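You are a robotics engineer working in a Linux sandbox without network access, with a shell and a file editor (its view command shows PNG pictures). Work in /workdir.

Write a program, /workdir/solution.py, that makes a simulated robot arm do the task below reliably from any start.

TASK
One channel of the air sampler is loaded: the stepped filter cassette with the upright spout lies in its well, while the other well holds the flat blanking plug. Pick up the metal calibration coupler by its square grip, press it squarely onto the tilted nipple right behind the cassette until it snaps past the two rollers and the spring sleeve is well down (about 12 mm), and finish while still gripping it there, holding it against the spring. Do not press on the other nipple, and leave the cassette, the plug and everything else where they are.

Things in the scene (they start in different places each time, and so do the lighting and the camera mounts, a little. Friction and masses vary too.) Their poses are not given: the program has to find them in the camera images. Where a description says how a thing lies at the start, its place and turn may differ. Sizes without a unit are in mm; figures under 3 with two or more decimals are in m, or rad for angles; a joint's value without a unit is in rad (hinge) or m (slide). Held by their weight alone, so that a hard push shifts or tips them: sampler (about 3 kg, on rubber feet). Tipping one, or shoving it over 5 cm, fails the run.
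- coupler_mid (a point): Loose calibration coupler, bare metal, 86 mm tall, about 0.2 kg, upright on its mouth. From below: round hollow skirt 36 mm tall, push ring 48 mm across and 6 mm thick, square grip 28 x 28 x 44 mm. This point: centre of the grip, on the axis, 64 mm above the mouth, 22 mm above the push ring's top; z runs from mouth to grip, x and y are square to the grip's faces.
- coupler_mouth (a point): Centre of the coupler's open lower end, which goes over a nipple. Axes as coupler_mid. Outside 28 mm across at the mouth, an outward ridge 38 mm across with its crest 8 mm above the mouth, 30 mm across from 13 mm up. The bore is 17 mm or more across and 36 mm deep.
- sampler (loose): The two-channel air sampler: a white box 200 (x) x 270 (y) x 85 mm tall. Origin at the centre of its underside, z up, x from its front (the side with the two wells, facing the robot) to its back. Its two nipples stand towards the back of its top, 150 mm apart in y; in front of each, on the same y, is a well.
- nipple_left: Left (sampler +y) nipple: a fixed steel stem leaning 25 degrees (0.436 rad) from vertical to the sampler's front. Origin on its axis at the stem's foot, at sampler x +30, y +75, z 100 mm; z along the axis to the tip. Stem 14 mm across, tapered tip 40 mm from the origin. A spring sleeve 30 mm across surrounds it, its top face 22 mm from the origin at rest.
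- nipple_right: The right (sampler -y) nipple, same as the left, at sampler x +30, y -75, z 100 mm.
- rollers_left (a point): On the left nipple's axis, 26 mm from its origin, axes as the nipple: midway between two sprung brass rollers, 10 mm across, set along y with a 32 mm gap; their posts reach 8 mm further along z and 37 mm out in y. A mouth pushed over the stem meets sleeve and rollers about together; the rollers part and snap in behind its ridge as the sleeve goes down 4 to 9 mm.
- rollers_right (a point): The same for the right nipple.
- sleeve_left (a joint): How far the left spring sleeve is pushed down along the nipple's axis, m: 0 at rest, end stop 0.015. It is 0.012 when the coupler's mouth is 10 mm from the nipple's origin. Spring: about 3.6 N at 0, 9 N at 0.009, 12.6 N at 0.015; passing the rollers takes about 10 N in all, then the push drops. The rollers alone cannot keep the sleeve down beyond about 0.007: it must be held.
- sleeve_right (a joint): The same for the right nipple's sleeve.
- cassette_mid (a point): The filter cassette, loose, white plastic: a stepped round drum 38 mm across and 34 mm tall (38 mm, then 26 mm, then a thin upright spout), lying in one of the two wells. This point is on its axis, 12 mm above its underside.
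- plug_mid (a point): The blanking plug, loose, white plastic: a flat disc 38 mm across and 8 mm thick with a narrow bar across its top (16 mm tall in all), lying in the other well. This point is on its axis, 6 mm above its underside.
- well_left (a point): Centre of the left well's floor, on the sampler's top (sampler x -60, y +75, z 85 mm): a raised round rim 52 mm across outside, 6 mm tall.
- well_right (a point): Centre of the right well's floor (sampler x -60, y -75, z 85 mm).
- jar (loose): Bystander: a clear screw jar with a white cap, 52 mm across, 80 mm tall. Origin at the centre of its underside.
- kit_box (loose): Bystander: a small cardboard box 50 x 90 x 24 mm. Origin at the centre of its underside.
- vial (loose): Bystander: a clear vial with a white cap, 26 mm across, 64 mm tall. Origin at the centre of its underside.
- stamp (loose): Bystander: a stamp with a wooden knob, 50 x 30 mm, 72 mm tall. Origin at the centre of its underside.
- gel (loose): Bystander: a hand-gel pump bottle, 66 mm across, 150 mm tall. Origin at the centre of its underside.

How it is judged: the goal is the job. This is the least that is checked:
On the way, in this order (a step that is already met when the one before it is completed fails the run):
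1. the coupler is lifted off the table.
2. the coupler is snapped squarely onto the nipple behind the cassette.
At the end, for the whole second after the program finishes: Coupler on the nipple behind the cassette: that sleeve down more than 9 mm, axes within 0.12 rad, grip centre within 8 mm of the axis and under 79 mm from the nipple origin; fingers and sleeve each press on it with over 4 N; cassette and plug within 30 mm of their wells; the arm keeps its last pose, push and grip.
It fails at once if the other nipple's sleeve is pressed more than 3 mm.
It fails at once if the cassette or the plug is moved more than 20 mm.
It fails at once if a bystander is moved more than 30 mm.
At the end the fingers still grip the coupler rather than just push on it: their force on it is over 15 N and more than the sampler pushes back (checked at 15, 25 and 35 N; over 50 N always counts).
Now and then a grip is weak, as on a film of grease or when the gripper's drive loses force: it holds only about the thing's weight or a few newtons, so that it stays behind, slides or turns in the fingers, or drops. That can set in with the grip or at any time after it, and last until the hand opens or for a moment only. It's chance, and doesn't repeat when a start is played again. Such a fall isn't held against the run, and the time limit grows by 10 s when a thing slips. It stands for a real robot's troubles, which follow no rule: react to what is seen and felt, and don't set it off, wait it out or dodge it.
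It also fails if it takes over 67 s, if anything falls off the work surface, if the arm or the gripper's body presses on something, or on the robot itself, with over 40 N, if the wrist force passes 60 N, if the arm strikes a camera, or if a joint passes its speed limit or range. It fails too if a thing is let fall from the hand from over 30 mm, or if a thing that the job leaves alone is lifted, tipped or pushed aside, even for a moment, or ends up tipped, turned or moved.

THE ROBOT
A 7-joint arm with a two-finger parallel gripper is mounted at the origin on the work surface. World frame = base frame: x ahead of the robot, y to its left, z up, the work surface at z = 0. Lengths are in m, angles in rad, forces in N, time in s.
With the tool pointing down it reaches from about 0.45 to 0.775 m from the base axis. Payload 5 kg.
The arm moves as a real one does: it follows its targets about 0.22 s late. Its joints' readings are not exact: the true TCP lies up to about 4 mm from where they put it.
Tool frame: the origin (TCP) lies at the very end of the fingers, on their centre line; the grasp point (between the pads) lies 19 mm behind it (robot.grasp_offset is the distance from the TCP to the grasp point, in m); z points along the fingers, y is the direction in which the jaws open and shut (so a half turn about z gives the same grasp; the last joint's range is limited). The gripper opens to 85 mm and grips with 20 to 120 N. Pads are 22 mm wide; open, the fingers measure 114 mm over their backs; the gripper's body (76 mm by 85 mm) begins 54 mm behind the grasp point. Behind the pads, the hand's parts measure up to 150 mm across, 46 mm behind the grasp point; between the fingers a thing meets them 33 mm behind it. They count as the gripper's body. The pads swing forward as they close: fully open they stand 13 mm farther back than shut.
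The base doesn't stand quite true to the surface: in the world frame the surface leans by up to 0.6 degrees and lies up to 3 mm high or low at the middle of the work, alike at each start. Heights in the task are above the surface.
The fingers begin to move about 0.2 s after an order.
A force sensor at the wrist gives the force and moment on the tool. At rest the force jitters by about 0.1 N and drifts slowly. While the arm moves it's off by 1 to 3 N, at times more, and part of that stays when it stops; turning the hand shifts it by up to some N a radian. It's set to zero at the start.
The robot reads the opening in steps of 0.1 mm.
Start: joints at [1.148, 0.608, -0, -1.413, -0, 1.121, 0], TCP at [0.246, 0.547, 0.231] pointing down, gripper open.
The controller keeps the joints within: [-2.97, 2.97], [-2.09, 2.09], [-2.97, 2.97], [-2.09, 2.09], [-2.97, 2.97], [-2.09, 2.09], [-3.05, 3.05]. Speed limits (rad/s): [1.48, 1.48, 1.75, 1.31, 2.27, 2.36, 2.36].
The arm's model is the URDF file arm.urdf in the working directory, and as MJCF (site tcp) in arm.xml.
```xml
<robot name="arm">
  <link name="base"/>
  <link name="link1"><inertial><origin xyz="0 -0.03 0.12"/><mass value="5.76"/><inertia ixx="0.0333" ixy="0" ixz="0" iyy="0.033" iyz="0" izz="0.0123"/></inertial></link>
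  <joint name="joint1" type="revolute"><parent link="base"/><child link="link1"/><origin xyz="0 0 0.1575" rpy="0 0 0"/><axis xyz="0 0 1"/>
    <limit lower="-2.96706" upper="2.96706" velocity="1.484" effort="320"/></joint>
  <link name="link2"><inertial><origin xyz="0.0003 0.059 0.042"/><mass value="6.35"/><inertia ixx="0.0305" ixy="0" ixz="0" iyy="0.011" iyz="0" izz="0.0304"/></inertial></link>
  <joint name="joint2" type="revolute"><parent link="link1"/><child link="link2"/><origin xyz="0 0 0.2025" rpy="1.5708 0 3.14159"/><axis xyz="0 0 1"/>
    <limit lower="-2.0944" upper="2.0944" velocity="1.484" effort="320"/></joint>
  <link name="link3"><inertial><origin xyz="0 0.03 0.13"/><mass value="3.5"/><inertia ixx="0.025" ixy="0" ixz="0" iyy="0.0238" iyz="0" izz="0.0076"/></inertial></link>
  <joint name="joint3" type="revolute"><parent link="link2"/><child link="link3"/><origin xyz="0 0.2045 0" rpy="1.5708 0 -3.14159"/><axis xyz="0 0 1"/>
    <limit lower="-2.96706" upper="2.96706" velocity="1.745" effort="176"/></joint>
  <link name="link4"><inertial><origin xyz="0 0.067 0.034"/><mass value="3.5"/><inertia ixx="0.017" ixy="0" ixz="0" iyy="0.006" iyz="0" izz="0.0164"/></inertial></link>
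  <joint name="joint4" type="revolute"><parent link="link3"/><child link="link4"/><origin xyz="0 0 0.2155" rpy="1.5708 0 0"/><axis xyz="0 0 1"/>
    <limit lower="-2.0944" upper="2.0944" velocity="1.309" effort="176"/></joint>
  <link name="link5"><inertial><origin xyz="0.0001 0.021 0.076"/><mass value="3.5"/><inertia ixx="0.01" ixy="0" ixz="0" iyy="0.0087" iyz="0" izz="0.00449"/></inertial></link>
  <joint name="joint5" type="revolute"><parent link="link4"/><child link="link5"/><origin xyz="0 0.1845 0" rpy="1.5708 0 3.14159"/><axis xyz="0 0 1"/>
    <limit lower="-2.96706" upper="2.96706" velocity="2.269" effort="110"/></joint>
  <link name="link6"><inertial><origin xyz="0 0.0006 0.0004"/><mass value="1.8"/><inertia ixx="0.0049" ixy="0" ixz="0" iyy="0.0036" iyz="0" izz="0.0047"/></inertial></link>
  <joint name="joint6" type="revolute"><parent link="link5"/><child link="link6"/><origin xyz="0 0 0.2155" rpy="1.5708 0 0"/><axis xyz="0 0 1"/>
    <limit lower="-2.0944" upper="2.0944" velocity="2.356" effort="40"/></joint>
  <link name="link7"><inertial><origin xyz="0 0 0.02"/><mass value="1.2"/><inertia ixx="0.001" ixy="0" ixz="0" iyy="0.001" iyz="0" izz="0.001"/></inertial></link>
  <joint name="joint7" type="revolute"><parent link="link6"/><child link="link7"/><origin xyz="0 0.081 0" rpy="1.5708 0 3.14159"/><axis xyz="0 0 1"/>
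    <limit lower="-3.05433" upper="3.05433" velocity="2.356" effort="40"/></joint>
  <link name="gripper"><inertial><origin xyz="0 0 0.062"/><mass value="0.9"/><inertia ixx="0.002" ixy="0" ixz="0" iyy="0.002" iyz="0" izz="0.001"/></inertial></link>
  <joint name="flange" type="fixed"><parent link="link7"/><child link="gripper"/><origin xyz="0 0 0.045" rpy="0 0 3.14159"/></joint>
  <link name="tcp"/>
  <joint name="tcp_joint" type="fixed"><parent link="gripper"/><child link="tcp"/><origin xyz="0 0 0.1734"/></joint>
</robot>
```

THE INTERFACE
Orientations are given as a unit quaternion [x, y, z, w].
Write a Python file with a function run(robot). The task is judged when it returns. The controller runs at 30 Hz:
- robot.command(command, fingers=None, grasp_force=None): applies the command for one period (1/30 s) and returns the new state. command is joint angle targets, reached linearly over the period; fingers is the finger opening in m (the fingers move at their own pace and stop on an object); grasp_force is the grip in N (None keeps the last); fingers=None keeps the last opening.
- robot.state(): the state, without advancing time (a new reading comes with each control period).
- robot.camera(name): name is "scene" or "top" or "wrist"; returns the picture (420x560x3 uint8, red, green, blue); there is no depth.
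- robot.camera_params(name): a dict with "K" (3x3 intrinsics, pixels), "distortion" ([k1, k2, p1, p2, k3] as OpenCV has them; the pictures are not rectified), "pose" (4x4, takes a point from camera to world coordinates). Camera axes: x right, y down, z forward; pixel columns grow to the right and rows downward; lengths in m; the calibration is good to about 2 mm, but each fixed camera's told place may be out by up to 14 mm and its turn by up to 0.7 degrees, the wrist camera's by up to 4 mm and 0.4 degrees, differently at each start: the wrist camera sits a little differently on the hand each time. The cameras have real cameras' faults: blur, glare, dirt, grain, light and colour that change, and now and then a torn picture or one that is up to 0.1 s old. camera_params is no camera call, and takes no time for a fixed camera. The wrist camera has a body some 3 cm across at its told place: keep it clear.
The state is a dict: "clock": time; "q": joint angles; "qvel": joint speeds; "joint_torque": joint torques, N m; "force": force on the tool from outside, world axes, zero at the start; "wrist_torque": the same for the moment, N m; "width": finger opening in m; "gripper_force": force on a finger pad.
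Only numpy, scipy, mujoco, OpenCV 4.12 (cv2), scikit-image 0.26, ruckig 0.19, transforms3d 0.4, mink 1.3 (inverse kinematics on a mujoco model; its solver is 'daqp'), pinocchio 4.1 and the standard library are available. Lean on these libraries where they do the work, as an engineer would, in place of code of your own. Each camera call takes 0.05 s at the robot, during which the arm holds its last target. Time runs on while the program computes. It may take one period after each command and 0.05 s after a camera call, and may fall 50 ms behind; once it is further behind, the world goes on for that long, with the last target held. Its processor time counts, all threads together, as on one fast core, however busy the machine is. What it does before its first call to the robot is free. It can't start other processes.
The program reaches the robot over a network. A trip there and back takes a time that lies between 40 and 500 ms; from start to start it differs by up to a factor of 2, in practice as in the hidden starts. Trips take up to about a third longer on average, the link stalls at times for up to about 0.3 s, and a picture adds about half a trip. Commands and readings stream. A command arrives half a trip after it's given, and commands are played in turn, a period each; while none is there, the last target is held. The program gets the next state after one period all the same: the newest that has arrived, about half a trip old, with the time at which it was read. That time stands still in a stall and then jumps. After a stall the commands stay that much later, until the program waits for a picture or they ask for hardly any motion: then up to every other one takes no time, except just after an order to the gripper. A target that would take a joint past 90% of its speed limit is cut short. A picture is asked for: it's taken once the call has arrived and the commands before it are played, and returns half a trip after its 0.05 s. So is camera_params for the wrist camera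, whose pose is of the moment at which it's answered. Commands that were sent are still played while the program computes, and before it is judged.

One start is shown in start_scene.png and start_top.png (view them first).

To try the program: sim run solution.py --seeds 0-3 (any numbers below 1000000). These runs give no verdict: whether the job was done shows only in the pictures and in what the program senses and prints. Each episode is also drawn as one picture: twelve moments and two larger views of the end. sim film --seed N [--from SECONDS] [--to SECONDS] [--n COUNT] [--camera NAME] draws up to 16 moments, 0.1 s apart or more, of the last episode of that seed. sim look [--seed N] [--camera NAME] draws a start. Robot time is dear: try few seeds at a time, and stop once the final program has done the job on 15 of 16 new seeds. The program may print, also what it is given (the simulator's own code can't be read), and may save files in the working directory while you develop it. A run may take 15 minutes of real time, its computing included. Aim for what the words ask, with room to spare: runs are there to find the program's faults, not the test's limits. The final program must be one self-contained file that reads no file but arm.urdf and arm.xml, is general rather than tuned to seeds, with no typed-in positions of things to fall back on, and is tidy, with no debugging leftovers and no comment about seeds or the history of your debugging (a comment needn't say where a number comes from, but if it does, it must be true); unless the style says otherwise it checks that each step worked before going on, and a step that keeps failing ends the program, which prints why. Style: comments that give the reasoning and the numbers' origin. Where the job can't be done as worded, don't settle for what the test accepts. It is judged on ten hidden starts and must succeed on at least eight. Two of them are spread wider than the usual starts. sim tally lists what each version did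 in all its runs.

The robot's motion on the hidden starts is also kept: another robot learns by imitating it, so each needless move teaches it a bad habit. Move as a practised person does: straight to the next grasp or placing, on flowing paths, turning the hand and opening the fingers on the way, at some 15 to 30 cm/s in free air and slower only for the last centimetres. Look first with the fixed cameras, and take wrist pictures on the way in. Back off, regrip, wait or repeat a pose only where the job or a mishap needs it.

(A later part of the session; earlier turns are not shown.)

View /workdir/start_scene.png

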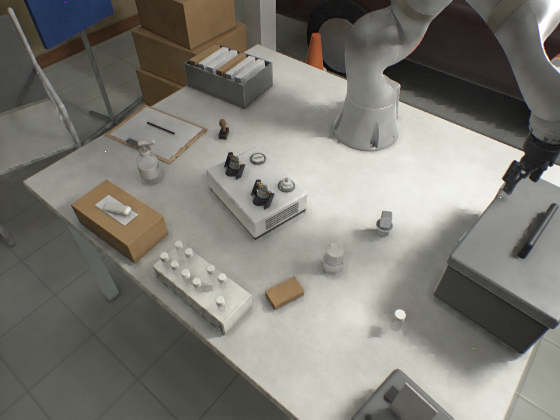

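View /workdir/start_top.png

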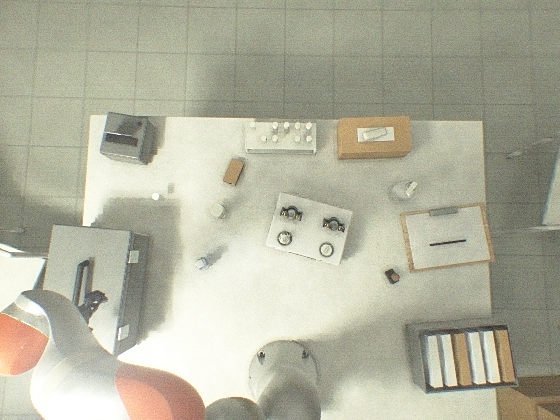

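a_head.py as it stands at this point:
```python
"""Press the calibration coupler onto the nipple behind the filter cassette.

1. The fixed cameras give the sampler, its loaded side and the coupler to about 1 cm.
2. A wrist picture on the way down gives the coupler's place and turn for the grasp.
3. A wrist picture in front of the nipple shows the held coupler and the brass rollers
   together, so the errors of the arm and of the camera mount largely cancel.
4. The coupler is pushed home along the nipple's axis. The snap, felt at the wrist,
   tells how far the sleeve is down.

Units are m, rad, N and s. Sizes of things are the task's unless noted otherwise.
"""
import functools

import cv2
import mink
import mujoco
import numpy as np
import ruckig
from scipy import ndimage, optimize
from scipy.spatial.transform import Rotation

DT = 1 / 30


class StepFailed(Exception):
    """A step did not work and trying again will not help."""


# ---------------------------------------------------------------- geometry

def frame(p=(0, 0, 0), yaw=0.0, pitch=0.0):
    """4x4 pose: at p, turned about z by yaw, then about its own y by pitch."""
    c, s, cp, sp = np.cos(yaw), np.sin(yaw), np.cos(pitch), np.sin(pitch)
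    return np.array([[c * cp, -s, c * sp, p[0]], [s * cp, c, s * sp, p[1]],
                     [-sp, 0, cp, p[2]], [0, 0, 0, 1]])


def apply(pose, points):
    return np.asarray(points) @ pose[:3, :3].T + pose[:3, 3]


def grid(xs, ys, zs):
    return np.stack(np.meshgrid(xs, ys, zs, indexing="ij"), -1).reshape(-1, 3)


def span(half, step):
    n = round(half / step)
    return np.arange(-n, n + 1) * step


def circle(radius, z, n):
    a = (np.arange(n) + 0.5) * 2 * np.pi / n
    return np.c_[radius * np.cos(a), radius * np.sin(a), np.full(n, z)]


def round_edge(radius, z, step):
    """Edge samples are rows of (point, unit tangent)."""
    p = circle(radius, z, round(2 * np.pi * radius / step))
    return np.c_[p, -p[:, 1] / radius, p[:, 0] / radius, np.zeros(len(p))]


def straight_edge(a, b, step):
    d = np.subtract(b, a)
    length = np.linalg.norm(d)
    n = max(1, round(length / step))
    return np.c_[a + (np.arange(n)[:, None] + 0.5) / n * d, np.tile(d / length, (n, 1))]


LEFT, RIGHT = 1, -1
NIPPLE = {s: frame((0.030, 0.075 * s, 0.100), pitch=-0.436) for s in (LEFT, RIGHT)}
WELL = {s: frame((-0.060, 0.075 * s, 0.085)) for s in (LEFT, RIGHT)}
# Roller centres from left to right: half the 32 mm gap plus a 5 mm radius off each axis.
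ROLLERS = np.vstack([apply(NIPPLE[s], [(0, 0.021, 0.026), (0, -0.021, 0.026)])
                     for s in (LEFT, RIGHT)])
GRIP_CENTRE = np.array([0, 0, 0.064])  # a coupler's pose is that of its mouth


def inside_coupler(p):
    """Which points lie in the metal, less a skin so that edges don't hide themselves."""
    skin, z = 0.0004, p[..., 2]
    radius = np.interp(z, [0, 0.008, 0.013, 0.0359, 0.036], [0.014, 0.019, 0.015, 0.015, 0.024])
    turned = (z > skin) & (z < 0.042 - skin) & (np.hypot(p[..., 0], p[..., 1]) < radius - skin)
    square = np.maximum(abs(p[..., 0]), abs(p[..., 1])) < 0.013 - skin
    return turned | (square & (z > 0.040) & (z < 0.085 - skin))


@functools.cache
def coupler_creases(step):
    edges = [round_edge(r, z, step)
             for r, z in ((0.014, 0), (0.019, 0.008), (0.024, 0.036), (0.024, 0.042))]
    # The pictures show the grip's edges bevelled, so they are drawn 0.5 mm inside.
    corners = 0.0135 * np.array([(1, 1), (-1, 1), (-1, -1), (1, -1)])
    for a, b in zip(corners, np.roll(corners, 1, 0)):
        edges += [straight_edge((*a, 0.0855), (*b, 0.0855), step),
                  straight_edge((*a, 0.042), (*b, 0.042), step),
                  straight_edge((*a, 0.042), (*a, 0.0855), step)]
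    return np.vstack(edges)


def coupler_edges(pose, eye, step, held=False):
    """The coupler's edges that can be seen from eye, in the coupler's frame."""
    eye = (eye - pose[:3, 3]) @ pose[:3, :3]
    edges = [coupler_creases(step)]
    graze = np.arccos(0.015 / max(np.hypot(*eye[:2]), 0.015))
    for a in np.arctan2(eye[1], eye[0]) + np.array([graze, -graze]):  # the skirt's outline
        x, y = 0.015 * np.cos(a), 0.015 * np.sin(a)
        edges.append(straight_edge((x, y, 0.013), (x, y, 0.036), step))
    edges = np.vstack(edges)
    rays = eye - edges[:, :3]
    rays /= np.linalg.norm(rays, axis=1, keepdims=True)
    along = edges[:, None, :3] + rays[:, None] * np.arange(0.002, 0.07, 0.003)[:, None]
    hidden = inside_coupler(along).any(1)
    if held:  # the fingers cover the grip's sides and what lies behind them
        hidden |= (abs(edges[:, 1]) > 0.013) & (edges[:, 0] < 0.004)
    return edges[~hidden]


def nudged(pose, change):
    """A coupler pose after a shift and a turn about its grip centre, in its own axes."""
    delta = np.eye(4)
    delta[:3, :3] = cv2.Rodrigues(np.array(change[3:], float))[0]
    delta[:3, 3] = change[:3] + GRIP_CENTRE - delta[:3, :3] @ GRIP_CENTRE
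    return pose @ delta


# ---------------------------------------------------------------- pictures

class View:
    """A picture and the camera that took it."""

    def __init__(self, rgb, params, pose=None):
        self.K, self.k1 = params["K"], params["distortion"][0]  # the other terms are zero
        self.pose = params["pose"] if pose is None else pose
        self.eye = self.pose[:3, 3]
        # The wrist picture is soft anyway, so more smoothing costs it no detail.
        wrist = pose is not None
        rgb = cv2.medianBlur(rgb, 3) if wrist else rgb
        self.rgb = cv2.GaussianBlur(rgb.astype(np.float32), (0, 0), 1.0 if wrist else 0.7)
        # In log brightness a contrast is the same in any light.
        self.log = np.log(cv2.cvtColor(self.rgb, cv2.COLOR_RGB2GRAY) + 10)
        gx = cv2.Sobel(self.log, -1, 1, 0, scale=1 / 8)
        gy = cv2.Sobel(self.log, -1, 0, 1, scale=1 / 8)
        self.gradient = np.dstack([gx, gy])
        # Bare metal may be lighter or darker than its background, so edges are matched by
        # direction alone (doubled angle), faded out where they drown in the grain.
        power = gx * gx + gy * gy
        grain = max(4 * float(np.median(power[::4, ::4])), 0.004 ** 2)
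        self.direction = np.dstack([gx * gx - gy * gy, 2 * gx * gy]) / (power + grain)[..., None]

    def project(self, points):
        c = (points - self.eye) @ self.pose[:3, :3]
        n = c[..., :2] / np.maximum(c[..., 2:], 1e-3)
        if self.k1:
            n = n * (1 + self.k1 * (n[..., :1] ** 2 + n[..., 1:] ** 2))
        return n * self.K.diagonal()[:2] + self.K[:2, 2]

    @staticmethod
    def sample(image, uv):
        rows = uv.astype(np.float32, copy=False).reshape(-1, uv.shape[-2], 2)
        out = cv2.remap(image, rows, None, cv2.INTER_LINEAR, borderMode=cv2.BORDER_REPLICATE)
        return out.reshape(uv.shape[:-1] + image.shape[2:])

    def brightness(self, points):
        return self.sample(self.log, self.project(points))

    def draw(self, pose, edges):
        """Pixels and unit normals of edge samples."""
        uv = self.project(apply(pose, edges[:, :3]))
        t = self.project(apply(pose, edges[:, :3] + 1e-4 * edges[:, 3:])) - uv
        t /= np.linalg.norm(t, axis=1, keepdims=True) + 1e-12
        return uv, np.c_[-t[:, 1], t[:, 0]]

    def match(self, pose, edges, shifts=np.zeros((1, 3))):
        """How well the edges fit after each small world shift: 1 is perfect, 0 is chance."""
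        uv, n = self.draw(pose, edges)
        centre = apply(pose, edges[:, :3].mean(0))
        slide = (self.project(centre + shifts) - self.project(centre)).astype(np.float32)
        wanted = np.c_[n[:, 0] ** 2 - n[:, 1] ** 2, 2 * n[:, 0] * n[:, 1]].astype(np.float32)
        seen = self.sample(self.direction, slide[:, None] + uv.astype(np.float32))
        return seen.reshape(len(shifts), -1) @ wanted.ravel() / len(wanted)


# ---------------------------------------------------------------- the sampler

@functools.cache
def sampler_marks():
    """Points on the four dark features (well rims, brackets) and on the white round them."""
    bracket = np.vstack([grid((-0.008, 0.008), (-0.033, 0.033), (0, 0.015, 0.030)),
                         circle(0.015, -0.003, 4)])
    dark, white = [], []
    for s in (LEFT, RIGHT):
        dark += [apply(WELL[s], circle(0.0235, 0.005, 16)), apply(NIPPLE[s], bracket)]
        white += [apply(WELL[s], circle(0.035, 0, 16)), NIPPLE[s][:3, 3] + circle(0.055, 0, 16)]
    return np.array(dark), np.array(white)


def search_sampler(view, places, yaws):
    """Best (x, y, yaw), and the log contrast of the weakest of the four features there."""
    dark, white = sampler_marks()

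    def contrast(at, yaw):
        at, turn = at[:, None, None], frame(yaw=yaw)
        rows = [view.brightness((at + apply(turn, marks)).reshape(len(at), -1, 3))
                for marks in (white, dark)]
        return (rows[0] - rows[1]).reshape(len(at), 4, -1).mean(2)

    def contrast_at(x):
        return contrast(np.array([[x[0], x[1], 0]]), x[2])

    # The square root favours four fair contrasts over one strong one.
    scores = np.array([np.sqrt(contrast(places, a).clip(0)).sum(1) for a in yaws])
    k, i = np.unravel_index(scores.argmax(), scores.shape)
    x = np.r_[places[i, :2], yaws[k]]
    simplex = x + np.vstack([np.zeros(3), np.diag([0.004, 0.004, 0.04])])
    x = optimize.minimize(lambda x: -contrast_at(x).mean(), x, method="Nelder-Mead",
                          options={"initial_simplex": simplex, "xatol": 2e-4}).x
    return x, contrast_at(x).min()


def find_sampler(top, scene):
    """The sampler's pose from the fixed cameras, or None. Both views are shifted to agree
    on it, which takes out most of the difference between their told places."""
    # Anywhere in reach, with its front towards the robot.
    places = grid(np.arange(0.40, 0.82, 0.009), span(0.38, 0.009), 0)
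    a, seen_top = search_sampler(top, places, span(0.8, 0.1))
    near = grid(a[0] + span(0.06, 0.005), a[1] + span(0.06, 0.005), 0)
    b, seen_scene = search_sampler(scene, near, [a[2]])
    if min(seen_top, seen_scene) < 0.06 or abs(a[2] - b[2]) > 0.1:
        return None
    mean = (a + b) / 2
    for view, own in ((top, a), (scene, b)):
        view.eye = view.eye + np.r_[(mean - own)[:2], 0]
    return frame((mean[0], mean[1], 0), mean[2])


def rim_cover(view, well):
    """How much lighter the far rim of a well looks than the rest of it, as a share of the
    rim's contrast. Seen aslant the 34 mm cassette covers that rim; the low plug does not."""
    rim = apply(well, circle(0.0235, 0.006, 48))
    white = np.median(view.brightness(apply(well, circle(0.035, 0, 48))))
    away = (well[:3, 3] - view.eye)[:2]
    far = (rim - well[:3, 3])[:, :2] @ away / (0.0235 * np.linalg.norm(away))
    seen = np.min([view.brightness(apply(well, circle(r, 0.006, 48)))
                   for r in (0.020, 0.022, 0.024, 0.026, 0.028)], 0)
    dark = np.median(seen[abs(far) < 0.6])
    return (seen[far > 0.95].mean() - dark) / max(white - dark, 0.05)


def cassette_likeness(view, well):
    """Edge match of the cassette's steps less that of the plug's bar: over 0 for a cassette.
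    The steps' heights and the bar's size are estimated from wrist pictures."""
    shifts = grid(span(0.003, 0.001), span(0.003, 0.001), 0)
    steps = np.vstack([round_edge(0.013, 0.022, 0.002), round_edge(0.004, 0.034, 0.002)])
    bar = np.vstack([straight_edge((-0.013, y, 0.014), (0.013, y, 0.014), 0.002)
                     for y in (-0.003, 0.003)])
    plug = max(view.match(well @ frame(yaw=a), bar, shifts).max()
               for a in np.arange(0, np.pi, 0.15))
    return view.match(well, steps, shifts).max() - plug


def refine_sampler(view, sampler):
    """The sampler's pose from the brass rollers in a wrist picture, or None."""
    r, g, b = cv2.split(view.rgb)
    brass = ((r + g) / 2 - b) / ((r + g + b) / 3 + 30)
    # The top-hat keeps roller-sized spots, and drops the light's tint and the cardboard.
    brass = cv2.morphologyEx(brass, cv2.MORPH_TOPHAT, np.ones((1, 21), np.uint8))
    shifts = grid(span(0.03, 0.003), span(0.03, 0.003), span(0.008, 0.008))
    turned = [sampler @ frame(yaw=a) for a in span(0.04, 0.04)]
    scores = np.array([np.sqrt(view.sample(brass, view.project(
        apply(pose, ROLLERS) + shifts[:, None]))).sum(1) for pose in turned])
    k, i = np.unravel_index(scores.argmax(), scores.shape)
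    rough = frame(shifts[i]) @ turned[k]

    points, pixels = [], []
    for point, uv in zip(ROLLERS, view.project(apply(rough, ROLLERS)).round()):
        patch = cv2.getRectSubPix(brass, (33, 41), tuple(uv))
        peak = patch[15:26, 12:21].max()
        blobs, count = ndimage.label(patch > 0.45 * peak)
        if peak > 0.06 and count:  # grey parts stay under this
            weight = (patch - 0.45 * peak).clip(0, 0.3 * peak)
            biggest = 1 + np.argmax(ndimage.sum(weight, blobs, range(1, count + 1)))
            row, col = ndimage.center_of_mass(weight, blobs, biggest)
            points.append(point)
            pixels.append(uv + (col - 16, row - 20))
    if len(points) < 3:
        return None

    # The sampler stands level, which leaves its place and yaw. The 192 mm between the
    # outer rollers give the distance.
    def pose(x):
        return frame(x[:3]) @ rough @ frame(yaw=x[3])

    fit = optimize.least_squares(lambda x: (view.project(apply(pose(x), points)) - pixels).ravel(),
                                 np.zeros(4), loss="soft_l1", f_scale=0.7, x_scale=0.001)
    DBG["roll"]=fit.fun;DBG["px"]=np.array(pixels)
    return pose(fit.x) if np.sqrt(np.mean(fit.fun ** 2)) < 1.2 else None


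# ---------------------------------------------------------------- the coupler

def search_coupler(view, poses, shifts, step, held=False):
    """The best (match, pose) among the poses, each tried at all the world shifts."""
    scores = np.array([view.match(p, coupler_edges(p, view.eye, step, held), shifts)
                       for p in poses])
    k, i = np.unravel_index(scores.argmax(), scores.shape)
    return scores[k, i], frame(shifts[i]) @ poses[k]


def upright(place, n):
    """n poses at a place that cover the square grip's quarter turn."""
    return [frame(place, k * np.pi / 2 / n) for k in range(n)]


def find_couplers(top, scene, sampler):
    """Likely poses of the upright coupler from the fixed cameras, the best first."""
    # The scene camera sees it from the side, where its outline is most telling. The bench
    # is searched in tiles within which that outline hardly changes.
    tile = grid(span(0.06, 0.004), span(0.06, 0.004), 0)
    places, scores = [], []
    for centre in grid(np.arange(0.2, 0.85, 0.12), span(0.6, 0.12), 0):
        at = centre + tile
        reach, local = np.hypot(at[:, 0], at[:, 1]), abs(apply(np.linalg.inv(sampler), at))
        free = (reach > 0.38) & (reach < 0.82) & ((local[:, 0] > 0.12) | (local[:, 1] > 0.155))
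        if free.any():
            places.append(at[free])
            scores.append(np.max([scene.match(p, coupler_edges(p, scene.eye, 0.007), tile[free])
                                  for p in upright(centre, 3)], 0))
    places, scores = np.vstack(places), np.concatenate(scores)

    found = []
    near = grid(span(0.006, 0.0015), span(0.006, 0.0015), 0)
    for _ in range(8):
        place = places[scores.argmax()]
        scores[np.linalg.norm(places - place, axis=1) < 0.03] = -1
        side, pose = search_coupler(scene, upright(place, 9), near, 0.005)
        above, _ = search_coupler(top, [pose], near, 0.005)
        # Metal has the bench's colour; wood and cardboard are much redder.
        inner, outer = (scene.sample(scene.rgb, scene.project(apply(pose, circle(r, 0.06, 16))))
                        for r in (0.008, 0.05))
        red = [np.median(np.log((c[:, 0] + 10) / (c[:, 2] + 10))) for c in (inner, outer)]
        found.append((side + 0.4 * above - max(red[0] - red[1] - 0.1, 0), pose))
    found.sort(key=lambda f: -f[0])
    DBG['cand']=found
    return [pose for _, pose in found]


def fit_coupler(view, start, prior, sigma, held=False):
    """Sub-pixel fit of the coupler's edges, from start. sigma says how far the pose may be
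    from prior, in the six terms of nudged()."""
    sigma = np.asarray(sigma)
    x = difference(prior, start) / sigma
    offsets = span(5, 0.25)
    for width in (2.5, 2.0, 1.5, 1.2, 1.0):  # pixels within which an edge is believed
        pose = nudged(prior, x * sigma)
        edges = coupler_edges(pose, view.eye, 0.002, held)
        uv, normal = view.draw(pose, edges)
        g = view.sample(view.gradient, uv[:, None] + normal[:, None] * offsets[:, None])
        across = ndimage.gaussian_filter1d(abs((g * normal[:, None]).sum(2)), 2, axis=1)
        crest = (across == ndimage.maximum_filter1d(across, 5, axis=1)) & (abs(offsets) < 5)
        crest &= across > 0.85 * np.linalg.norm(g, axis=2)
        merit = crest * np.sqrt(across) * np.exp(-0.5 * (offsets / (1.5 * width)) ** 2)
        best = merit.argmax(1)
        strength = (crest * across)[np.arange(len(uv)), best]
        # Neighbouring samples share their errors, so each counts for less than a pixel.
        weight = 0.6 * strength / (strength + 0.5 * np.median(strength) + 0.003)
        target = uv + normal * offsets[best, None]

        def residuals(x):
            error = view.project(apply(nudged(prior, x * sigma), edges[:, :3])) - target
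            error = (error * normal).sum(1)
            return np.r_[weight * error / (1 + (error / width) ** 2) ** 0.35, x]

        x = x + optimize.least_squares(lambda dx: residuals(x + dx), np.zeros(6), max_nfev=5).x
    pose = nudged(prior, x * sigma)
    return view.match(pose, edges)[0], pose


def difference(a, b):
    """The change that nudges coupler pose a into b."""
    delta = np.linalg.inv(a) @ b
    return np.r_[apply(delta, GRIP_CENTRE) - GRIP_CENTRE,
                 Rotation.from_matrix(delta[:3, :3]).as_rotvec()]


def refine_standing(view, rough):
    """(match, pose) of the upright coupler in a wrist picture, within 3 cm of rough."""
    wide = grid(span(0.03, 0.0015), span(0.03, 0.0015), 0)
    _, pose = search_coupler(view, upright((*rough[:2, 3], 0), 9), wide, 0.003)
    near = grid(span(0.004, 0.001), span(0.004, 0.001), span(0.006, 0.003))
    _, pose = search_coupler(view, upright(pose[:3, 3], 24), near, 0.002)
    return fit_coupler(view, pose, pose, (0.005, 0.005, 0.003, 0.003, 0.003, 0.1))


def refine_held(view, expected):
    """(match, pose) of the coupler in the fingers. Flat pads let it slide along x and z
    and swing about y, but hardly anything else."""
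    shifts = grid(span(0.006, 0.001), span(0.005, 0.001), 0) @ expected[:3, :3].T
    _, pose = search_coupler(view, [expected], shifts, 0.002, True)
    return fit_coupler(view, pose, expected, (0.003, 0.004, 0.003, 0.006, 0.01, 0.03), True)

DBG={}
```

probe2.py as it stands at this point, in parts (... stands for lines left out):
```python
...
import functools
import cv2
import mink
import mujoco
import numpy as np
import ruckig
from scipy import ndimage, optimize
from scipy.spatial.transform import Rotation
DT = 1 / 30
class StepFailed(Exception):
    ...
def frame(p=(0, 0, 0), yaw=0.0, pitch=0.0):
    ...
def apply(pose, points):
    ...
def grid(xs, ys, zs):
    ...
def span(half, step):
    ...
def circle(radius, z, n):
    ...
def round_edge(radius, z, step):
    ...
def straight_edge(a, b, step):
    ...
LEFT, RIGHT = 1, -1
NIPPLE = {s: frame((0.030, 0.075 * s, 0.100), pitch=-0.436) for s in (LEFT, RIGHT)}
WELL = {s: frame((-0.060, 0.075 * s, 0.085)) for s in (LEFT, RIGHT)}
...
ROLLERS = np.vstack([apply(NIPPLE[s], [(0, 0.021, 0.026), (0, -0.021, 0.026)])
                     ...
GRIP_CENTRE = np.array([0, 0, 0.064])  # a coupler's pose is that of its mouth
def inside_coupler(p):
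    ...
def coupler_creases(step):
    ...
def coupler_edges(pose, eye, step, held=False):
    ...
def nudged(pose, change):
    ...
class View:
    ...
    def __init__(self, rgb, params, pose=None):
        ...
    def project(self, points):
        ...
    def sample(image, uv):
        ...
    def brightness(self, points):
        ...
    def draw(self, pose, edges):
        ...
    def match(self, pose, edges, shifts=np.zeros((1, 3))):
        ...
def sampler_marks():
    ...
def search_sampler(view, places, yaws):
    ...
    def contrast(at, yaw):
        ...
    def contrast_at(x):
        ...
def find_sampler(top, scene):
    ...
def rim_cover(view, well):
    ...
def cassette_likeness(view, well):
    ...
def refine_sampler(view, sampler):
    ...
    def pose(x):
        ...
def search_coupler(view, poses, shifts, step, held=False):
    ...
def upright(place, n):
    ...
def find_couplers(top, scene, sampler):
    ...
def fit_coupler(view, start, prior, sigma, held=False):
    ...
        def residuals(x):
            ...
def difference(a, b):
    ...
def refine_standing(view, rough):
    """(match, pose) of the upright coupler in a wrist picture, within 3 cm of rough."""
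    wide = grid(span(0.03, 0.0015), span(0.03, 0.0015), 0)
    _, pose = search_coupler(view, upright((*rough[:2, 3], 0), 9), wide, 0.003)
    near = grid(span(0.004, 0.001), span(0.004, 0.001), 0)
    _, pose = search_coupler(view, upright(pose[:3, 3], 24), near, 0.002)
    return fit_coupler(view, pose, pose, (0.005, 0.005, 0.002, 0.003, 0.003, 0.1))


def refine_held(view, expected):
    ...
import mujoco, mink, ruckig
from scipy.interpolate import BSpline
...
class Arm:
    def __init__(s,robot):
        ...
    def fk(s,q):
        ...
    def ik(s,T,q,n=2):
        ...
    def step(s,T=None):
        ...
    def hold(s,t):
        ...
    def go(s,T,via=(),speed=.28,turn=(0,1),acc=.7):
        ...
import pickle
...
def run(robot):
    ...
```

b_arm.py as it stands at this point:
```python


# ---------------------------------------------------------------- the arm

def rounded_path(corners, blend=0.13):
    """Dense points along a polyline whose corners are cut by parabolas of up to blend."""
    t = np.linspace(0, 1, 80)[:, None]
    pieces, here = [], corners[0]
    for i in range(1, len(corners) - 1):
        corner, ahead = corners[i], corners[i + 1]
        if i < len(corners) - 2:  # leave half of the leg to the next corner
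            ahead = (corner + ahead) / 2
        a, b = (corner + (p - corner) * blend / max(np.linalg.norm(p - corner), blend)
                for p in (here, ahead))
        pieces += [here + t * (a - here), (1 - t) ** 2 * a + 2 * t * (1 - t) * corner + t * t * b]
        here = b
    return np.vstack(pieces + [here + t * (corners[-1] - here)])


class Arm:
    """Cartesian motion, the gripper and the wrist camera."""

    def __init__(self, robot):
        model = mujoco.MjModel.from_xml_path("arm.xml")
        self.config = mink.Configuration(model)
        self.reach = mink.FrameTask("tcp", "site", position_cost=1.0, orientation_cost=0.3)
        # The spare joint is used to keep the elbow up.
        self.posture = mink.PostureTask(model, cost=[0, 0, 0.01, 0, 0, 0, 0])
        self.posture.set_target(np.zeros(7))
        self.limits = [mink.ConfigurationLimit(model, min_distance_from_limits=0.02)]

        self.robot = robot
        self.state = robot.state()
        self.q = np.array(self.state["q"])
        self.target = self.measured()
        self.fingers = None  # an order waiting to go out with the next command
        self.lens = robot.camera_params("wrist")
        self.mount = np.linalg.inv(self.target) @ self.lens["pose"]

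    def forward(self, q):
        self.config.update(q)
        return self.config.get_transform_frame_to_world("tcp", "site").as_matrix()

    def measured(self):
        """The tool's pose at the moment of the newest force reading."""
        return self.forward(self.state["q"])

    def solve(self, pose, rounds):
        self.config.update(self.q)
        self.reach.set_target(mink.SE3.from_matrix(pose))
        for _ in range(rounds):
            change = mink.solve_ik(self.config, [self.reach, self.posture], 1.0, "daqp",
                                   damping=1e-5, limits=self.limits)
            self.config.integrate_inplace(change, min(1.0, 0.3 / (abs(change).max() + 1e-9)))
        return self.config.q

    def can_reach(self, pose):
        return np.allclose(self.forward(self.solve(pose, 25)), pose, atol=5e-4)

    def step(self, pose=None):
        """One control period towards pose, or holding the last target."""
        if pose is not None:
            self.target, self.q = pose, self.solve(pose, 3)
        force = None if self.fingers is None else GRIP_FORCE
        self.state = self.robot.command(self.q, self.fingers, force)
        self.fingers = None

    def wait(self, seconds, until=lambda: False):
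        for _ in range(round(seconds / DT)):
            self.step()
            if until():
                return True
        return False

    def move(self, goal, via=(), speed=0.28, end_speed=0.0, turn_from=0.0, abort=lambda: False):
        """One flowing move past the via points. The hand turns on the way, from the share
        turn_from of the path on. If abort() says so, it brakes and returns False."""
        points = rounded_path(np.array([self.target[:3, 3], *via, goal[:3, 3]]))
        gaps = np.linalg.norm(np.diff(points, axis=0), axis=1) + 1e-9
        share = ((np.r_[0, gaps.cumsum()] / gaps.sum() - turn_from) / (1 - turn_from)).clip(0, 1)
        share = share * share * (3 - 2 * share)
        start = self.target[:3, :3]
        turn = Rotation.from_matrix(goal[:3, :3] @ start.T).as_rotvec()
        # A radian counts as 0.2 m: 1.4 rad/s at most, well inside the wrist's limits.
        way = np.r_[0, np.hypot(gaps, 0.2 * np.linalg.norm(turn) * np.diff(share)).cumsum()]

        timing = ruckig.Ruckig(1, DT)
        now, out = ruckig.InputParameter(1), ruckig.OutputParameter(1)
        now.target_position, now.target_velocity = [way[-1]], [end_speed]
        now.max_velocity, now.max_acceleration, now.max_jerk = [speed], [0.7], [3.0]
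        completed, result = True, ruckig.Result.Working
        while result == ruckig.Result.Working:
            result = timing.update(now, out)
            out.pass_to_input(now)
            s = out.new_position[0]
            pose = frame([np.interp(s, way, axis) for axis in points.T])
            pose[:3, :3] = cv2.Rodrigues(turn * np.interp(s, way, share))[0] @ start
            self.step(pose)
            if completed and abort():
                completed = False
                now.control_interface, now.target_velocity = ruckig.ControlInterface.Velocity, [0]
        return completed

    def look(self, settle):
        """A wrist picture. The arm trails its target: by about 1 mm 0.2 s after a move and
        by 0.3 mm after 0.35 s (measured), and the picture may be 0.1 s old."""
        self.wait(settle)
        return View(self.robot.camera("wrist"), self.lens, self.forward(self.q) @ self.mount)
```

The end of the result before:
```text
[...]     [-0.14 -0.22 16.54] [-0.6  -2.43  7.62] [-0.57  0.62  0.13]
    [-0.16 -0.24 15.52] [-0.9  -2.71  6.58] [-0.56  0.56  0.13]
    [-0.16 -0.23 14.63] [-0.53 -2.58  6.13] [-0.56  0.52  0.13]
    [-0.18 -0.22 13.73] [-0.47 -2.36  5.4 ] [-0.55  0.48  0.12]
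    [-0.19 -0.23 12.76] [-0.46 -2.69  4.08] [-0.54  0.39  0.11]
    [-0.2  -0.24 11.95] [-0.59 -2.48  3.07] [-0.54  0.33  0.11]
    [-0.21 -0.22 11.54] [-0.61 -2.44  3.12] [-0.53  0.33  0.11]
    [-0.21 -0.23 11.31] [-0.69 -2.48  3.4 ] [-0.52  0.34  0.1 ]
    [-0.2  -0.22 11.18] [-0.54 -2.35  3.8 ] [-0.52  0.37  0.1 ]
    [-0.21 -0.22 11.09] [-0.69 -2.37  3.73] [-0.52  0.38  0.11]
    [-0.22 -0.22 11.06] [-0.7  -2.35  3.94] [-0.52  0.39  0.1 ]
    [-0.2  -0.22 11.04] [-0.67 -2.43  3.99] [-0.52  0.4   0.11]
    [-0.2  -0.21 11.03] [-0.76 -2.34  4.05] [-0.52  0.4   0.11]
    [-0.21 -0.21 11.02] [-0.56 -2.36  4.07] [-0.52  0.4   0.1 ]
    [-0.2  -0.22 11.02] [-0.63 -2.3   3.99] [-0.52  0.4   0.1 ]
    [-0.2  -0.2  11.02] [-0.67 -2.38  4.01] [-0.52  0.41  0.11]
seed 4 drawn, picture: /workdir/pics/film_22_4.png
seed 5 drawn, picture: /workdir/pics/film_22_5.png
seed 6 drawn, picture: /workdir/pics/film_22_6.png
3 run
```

```bash
cd /workdir; python - <<'E'
import re
s=open('a_head.py').read()
s=re.sub(r'.*DBG.*\n','',s)
s=s.replace("span(0.004, 0.001), span(0.006, 0.003))","span(0.004, 0.001), 0)").replace("(0.005, 0.005, 0.003, 0.003, 0.003, 0.1)","(0.005, 0.005, 0.0002, 0.001, 0.001, 0.1)").replace("upright((*rough[:2, 3], 0), 9)","upright((*rough[:2, 3], BENCH_Z), 9)")
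s=s.replace("(0.003, 0.004, 0.003, 0.006, 0.01, 0.03)","(0.004, 0.004, 0.0003, 0.004, 0.004, 0.03)")
s=s.replace("span(0.006, 0.001), span(0.005, 0.001), 0) @","span(0.008, 0.001), span(0.006, 0.001), 0) @")
s=s.replace('''DT = 1 / 30
''','''DT = 1 / 30
GRIP_FORCE = 70.0  # well over the 50 N that always counts as a grip
OPENING = 0.065  # clears the grip's 40 mm diagonal, yet keeps the hand slim among the bystanders
TRAVEL_Z = 0.25  # fingertip height that clears the toolbox's handle (about 0.21 in the pictures)
BENCH_Z = 0.002  # mean bench height under the coupler in the arm's frame, from trial presses

# Places of the coupler's mouth along the nipple's axis.
HOVER = 0.100  # far enough out for the camera to see the rollers past the coupler
ENTRY = 0.046  # just short of the stem's tip at 0.040
SLEEVE = 0.022  # the sleeve's face at rest
STROKE = 0.012  # how far the sleeve is to go down
''')
s=s.replace('''        if free.any():''','''        free &= ~over_toolbox(at, 0.03)
        if free.any():''')
s=s.replace('''def inside_coupler(p):''','''def over_toolbox(points, margin):
    """Keep-out zone for the toolbox under the start pose. It is part of the bench's fittings;
    its near corner, 0.18 high, was triangulated from the fixed cameras."""
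    return (points[..., 0] < 0.50 + margin) & (points[..., 1] > 0.50 - margin)


def inside_coupler(p):''')
s=s.replace('''        found.append((side + 0.4 * above - max(red[0] - red[1] - 0.1, 0), pose))
''','''        # Its shaded skirt is darker than the bench, unlike the white jar and vial.
        shade = (np.median(scene.brightness(apply(pose, circle(0.05, 0.02, 16))))
                 - np.median(scene.brightness(apply(pose, circle(0.012, 0.012, 16)))))
        score = side + 0.4 * above + 0.5 * min(shade, 0.3) - 2 * max(red[0] - red[1] - 0.1, 0)
        found.append((score, pose))
''').replace("    return [pose for _, pose in found]","    return found").replace("Likely poses of the upright coupler from","Likely (score, pose) of the upright coupler from")
a=open('b_arm.py').read()
a=a.replace('''    def can_reach(self, pose):
        return np.allclose(self.forward(self.solve(pose, 25)), pose, atol=5e-4)

''','').replace("def solve(self, pose, rounds)","def solve(self, pose)").replace("range(rounds)","range(3)").replace("self.solve(pose, 3)","self.solve(pose)").replace("min(1.0, 0.3 / (abs(change).max() + 1e-9))","1.0")
open('solution.py','w').write(s.rstrip()+'''


def refine_slipped(view, expected):
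    """Like refine_held, for a coupler that may have slid down or swung towards the vertical."""
    shifts = grid(span(0.016, 0.001), span(0.004, 0.001), 0) @ expected[:3, :3].T
    poses = [nudged(expected, (0, 0, -slide, 0, swing, 0))
             for slide in np.arange(0, 0.031, 0.006) for swing in np.arange(0, 0.5, 0.11)]
    return search_coupler(view, poses, shifts, 0.002, True)
'''+a+'''

# ---------------------------------------------------------------- the job

def yaw_of(pose):
    return np.arctan2(pose[1, 0], pose[0, 0])


def overreach(tool):
    """How far the wrist centre would be outside its easy range from the shoulder. By arm.xml
    it lies 0.2994 behind the TCP, and the elbow allows 0.41 to 0.82."""
    distance = np.linalg.norm(apply(tool, (0, 0, -0.2994)) - (0, 0, 0.36))
    return max(0.425 - distance, distance - 0.785, 0)


class Job:
    """The steps of the task, and what is known of the scene so far."""

    def __init__(self, robot):
        self.robot, self.arm = robot, Arm(robot)
        self.sampler = None  # its pose
        self.side = None  # the loaded channel
        self.stood = None  # the coupler's pose when it was gripped
        self.grasp = None  # the tool's pose in the coupler's frame

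    def say(self, text):
        print(f"{self.arm.state['clock']:5.1f} s  {text}")

    def nipple(self):
        return self.sampler @ NIPPLE[self.side]

    def hover(self):
        """Coupler pose for aiming; 8 mm to the front, so that it hides no roller even when
        the fixed cameras are that far out."""
        return self.nipple() @ frame((-0.008, 0, HOVER))

    def hand_empty(self):
        return self.arm.state["width"] < 0.022

    def survey(self):
        """Look with the fixed cameras; returns the likely poses of the coupler."""
        for _ in range(3):
            top, scene = (View(self.robot.camera(name), self.robot.camera_params(name))
                          for name in ("top", "scene"))
            sampler = find_sampler(top, scene)
            if sampler is None:
                continue
            if self.sampler is None:
                self.sampler = sampler
                self.side = max(WELL, key=lambda s: rim_cover(scene, sampler @ WELL[s]))
            return [pose for _, pose in find_couplers(top, scene, sampler)[:3]]
        raise StepFailed("the fixed cameras do not show the sampler")

    def plan_grasp(self, coupler):
        """Choose the pair of faces and the hand's tilt; returns (coupler pose, grasp).

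        The hand grips tilted by about half the nipple's lean. That keeps the elbow off its
        limit at a near sampler and lets the camera see past the coupler to the nipple."""
        options = []
        for quarter in range(4):
            pose = coupler @ frame(yaw=quarter * np.pi / 2)
            turn = abs(yaw_of(np.linalg.inv(self.sampler) @ pose))
            turn += 0.3 * abs(yaw_of(frame(yaw=-yaw_of(self.arm.target)) @ pose))
            for tilt in np.arange(0, 0.41, 0.04):
                # 2 mm above the grip's centre, the pads' corners clear the push ring by 5 mm.
                grasp = (frame(GRIP_CENTRE + (0, 0, 0.002), pitch=tilt) @ np.diag([1, -1, -1, 1])
                         @ frame((0, 0, self.robot.grasp_offset)))
                tool = pose @ grasp
                strain = sum(map(overreach, (tool, frame((0, 0, 0.13)) @ tool,
                                             self.hover() @ grasp)))
                cramped = over_toolbox((tool @ self.arm.mount)[:3, 3], 0.05)
                options.append((turn + abs(tilt - 0.24) + 30 * strain + 3 * cramped, pose, grasp))
        return min(options, key=lambda option: option[0])[1:]

    def inspect(self, rough):
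        """Go to 7 cm short of the grasp and look; the coupler's pose, or None."""
        arm = self.arm
        pose, grasp = self.plan_grasp(rough)
        goal = pose @ grasp @ frame((0, 0, -0.07))
        here, there = arm.target[:3, 3], goal[:3, 3]
        via = []
        if np.linalg.norm((there - here)[:2]) > 0.06:  # cross the bench high up
            via = [(*p[:2], TRAVEL_Z) for p in (here, there) if p[2] < TRAVEL_Z - 0.05]
        arm.fingers = OPENING
        arm.move(goal, via)
        for settle in (0.3, 0):  # a second picture, in case the first is a bad one
            match, pose = refine_standing(arm.look(settle), rough)
            self.say(f"coupler at {pose[:2, 3].round(3)}, match {match:.2f}")
            if match > 0.33:
                return pose
        return None

    def locate(self):
        """Find the coupler; if it was gripped before, try that place first."""
        if self.stood is not None and (pose := self.inspect(self.stood)) is not None:
            return pose
        for rough in self.survey():
            if (pose := self.inspect(rough)) is not None:
                return pose
        raise StepFailed("no upright coupler to be seen")

    def close(self):
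        """Shut the fingers; True if they lie flat on the 28 mm grip (which reads as 27.2)."""
        arm = self.arm
        arm.fingers = 0.0
        arm.wait(1.8, lambda: arm.state["width"] < 0.029)
        arm.wait(0.1)
        return 0.025 < arm.state["width"] < 0.029

    def release(self):
        self.arm.fingers = OPENING
        self.arm.wait(0.45)  # they start after 0.2 s and open at about 0.13 m/s

    def pick(self, coupler):
        self.stood, self.grasp = self.plan_grasp(coupler)
        tool = self.stood @ self.grasp
        self.arm.move(tool, [apply(tool, (0, 0, -0.045))], speed=0.15)
        if self.close():
            return True
        self.say(f"no square grip: opening {self.arm.state['width'] * 1000:.1f} mm")
        self.release()
        return False

    def carry(self):
        """Up and over to the nipple in one arc; False if the coupler does not come along."""
        goal = self.hover() @ self.grasp
        above = (*self.arm.target[:2, 3], goal[2, 3] + 0.015)
        return self.arm.move(goal, [above], turn_from=0.1, abort=self.hand_empty)

    def aim(self):
        """Measure nipple and coupler in one picture; False if the grip has not held."""
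        arm = self.arm
        for _ in range(4):
            view = arm.look(0.4)
            arm.step()
            if self.hand_empty():
                return False
            sampler = refine_sampler(view, self.sampler)
            if sampler is None:
                continue
            self.sampler = sampler
            # The hand hides this channel's well, but the other one must hold the plug.
            likeness = cassette_likeness(view, sampler @ WELL[-self.side])
            if likeness < 0.15:
                break
            self.say("the cassette is in the other well")
            self.side = -self.side
            arm.move(self.hover() @ self.grasp)
        else:
            raise StepFailed("the wrist camera can't make out the rollers and the plug")

        # One picture tells the coupler's distance only to about 4 mm. It stood on the same
        # bench as the sampler, though, whose height is now known as this camera sees it.
        height = sampler[2, 3] - 0.004 - BENCH_Z
        expected = arm.target @ np.linalg.inv(self.grasp) @ frame((0, 0, height))
        match, held = refine_held(view, expected)
        loose_match, loose = refine_slipped(view, expected)
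        self.say(f"{'left' if self.side == LEFT else 'right'} nipple at "
                 f"{self.nipple()[:3, 3].round(4)}, held coupler's match {match:.2f} {loose_match:.2f} {likeness:.2f}")
        if loose_match > match + 0.1:
            self.say("the coupler has slipped in the fingers")
            self.put_back(np.linalg.inv(loose) @ arm.target)
            return False
        self.grasp = np.linalg.inv(held) @ arm.target
        return True

    def put_back(self, grasp):
        """Stand the coupler where it was, which is known to be free, and let go."""
        arm = self.arm
        tool = frame((0, 0, 0.012)) @ self.stood @ grasp
        if not arm.move(tool, [(*tool[:2, 3], TRAVEL_Z + 0.02)], abort=self.hand_empty):
            return
        arm.wait(1.5, arm.arrived)
        free = arm.state["force"][2]
        for _ in range(150):  # down at 5 mm/s until the bench is felt
            arm.step(frame((0, 0, -0.005 * DT)) @ arm.target)
            if arm.state["force"][2] - free > 1.5:
                arm.step(arm.measured())
                break
        self.release()

    def press(self):
        """Push the coupler home and hold it there; False if it would not go on."""
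        arm, nipple = self.arm, self.nipple()
        arm.wait(0.1)
        free = arm.state["force"]

        def tool(depth):
            return nipple @ frame((0, 0, depth)) @ self.grasp

        arm.move(tool(ENTRY), [tool(ENTRY + 0.02)[:3, 3]], speed=0.15, end_speed=0.02)

        timing = ruckig.Ruckig(1, DT)
        now, out = ruckig.InputParameter(1), ruckig.OutputParameter(1)
        now.current_position, now.current_velocity = [ENTRY], [-0.02]
        now.max_velocity, now.max_acceleration, now.max_jerk = [0.02], [0.1], [2.0]
        goal, touch, peak, snapped, pushes = ENTRY, None, 0.0, False, []
        for _ in range(round(12 / DT)):
            depth = (np.linalg.inv(nipple) @ arm.measured() @ np.linalg.inv(self.grasp))[2, 3]
            pushes.append((arm.state["force"] - free) @ nipple[:3, 2])
            push = np.mean(pushes[-3:])
            if touch is None and pushes[-1] > 5.5:
                touch, goal = depth, depth - STROKE
            if touch is None:
                goal = min(depth, SLEEVE + 0.002) - STROKE
            elif not snapped:
                peak = max(peak, push)
                snapped = push < peak - 2 and depth < touch - 0.003
            if (push > 16 and not snapped) or goal < -0.008 or self.hand_empty():
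                break
            if touch is not None and abs(depth - goal) < 0.0004 + push / 25000:
                if snapped and 9.2 < push < 12.5:
                    self.say(f"snapped on: sleeve met at {touch * 1000:.1f} mm, pushed "
                             f"{(touch - goal) * 1000:.1f} mm further, holding {push:.1f} N")
                    return True
                goal -= np.clip((10.4 - push) / 600, -0.002, 0.003) if snapped else 0.003
            now.target_position = [goal]
            timing.update(now, out)
            out.pass_to_input(now)
            arm.step(tool(out.new_position[0]))
        self.say(f"no snap: {push:.1f} N at {depth * 1000:.1f} mm")
        arm.step(tool(depth))
        arm.move(self.hover() @ self.grasp, [tool(ENTRY + 0.03)[:3, 3]], speed=0.1)
        return False

    def attempt(self):
        if not self.pick(self.locate()):
            return False
        if self.carry():
            for _ in range(3):
                if not self.aim():
                    break
                if self.press():
                    return True
            else:
                raise StepFailed("the coupler will not snap onto the nipple")
        self.say("the grip did not hold")
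        return False


def run(robot):
    cv2.setNumThreads(1)  # the time of all threads counts
    job = Job(robot)
    try:
        if not any(job.attempt() for _ in range(4)):
            raise StepFailed("no grip on the coupler held")
        job.say(f"done, gripping with {job.arm.state['gripper_force']:.0f} N")
    except StepFailed as failure:
        job.say(f"giving up: {failure}")
''')
s=open('solution.py').read()
s=s.replace('''    def solve(self''','''    def arrived(self):
        return np.linalg.norm((self.measured() - self.target)[:3, 3]) < 0.001

    def solve(self''')
open('solution.py','w').write(s)
E
cat > hook.py <<'E'

import pickle
_run=run
class Rec:
    def __init__(s,r):s.r=r;s.grasp_offset=r.grasp_offset;s.d=dict(pics=[],log=[],par={});s.q=None
    def state(s):return s.r.state()
    def camera_params(s,n):p=s.d['par'][n]=s.r.camera_params(n);return p
    def camera(s,n):im=s.r.camera(n);s.d['pics'].append((n,im,s.q,len(s.d['log'])));return im
    def command(s,q,f=None,g=None):
        s.q=np.array(q);st=s.r.command(q,f,g);s.d['log'].append(dict(st,cmd=s.q,f=f));return st
_J=[];_i=Job.__init__
def _ni(s,r):_i(s,r);_J.append(s)
Job.__init__=_ni
def run(robot):
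    r=Rec(robot)
    try:
        _run(r);j=_J[0];f=j.arm.state['force'];j.arm.wait(1.);print('after',((j.arm.state['force']-f)@j.nipple()[:3,:3]).round(1),round(j.arm.state['gripper_force']));r.camera('scene');r.camera('wrist')
    finally:
        j=_J[0];r.d.update(S=j.sampler,side=j.side,stood=j.stood,grasp=j.grasp,mount=j.arm.mount)
        k='%d'%(abs(r.d['par']['top']['pose'][0,3])*1e8);print('KEY',k)
        pickle.dump(r.d,open('data/r_%s.pkl'%k,'wb'))
E
cat > go.sh <<'E'
cat solution.py $2 hook.py > dev.py; sim run dev.py --seeds $1 > last.log; cat last.log >> all.log
python - <<'P'
import re,os
for s,k in re.findall(r'seed (\d+): .*?KEY (\d+)',open('last.log').read(),re.S): os.replace(f'data/r_{k}.pkl',f'data/s{s}.pkl')
P
grep -vE "KEY|printed:|drawn" last.log | sed 's/peaks (.*limit)//'
E
bash go.sh 6-15
```

```text
seed 6: ran (17.24 s, 0.84 s of it while the program computed)
  : {'wrist_N': 8.52, 'joint_speed': 0.64}
      4.3 s  coupler at [0.548 0.426], match 0.58
     10.4 s  left nipple at [ 0.6864 -0.0131  0.1101], held coupler's match 0.51 0.56 -0.40
     13.9 s  snapped on: sleeve met at 21.6 mm, pushed 12.0 mm further, holding 9.9 N
     13.9 s  done, gripping with 70 N
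    after [-0.3  0.2  0.4] 70
seed 7: ran (17.74 s, 0.82 s of it while the program computed)
  : {'wrist_N': 9.21, 'joint_speed': 0.43}
      4.2 s  coupler at [0.476 0.359], match 0.56
     10.1 s  right nipple at [ 0.5968 -0.12    0.1071], held coupler's match 0.66 0.64 -0.10
     14.5 s  snapped on: sleeve met at 21.8 mm, pushed 15.0 mm further, holding 10.1 N
     14.5 s  done, gripping with 74 N
    after [-0.1 -0.   0.4] 74
seed 8: ran (18.83 s, 0.87 s of it while the program computed)
  : {'wrist_N': 7.77, 'joint_speed': 0.43}
      4.9 s  coupler at [0.317 0.326], match 0.64
     11.2 s  left nipple at [0.525  0.0558 0.1071], held coupler's match 0.56 0.63 -0.49
     14.9 s  snapped on: sleeve met at 20.7 mm, pushed 12.0 mm further, holding 9.3 N
     14.9 s  done, gripping with 72 N
    after [0.2 0.1 0.4] 72
seed 9: ran (17.99 s, 0.81 s of it while the program computed)
  : {'wrist_N': 11.9, 'joint_speed': 0.41}
      5.1 s  coupler at [0.552 0.341], match 0.63
     11.0 s  left nipple at [0.6757 0.0314 0.1093], held coupler's match 0.39 0.48 -0.43
     14.4 s  snapped on: sleeve met at 21.8 mm, pushed 12.0 mm further, holding 10.6 N
     14.4 s  done, gripping with 70 N
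    after [-0.2 -0.1  1.1] 70
seed 10: ran (17.34 s, 0.84 s of it while the program computed)
  : {'wrist_N': 8.39, 'joint_speed': 0.37}
      4.1 s  coupler at [0.372 0.325], match 0.66
     10.6 s  right nipple at [ 0.6264 -0.2407  0.1058], held coupler's match 0.65 0.60 -0.18
     14.0 s  snapped on: sleeve met at 22.7 mm, pushed 12.0 mm further, holding 9.8 N
     14.0 s  done, gripping with 69 N
    after [-0.1 -0.   0.2] 69
seed 11: ran (18.28 s, 0.82 s of it while the program computed)
  : {'wrist_N': 8.65, 'joint_speed': 0.34}
      4.8 s  coupler at [0.53  0.308], match 0.50
     11.2 s  left nipple at [ 0.6717 -0.1474  0.1076], held coupler's match 0.50 0.51 -0.36
     14.7 s  snapped on: sleeve met at 21.1 mm, pushed 12.0 mm further, holding 9.9 N
     14.7 s  done, gripping with 70 N
    after [0.  0.1 0.4] 70
seed 12: ran (19.29 s, 0.8 s of it while the program computed)
  : {'wrist_N': 9.31, 'joint_speed': 0.45}
      4.7 s  coupler at [0.396 0.359], match 0.48
     11.7 s  right nipple at [ 0.5209 -0.1596  0.1092], held coupler's match 0.53 0.53 -0.16
     15.3 s  snapped on: sleeve met at 23.2 mm, pushed 12.0 mm further, holding 9.5 N
     15.3 s  done, gripping with 68 N
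    after [-0.   0.1  0.4] 68
seed 13: ran (17.07 s, 0.94 s of it while the program computed)
  : {'wrist_N': 8.48, 'joint_speed': 0.33}
      4.1 s  coupler at [0.355 0.356], match 0.54
     10.5 s  right nipple at [ 0.6666 -0.1193  0.1087], held coupler's match 0.52 0.52 -0.22
     13.7 s  snapped on: sleeve met at 23.4 mm, pushed 12.0 mm further, holding 9.6 N
     13.7 s  done, gripping with 70 N
    after [-0.2 -0.   0.2] 70
seed 14: ran (17.25 s, 0.78 s of it while the program computed)
  : {'wrist_N': 10.33, 'joint_speed': 0.69}
      5.1 s  coupler at [0.619 0.191], match 0.68
     10.6 s  left nipple at [ 0.5116 -0.0935  0.107 ], held coupler's match 0.59 0.64 -0.47
     14.0 s  snapped on: sleeve met at 18.8 mm, pushed 12.0 mm further, holding 10.7 N
     14.0 s  done, gripping with 69 N
    after [-0.2 -0.1  0.7] 69
seed 15: ran (18.54 s, 0.8 s of it while the program computed)
  : {'wrist_N': 8.31, 'joint_speed': 0.34}
      4.8 s  coupler at [0.368 0.285], match 0.53
     11.2 s  left nipple at [ 0.6415 -0.0262  0.1082], held coupler's match 0.51 0.51 -0.44
     14.7 s  snapped on: sleeve met at 22.2 mm, pushed 12.0 mm further, holding 9.5 N
     14.7 s  done, gripping with 69 N
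    after [-0.1  0.   0.3] 69
10 run
```

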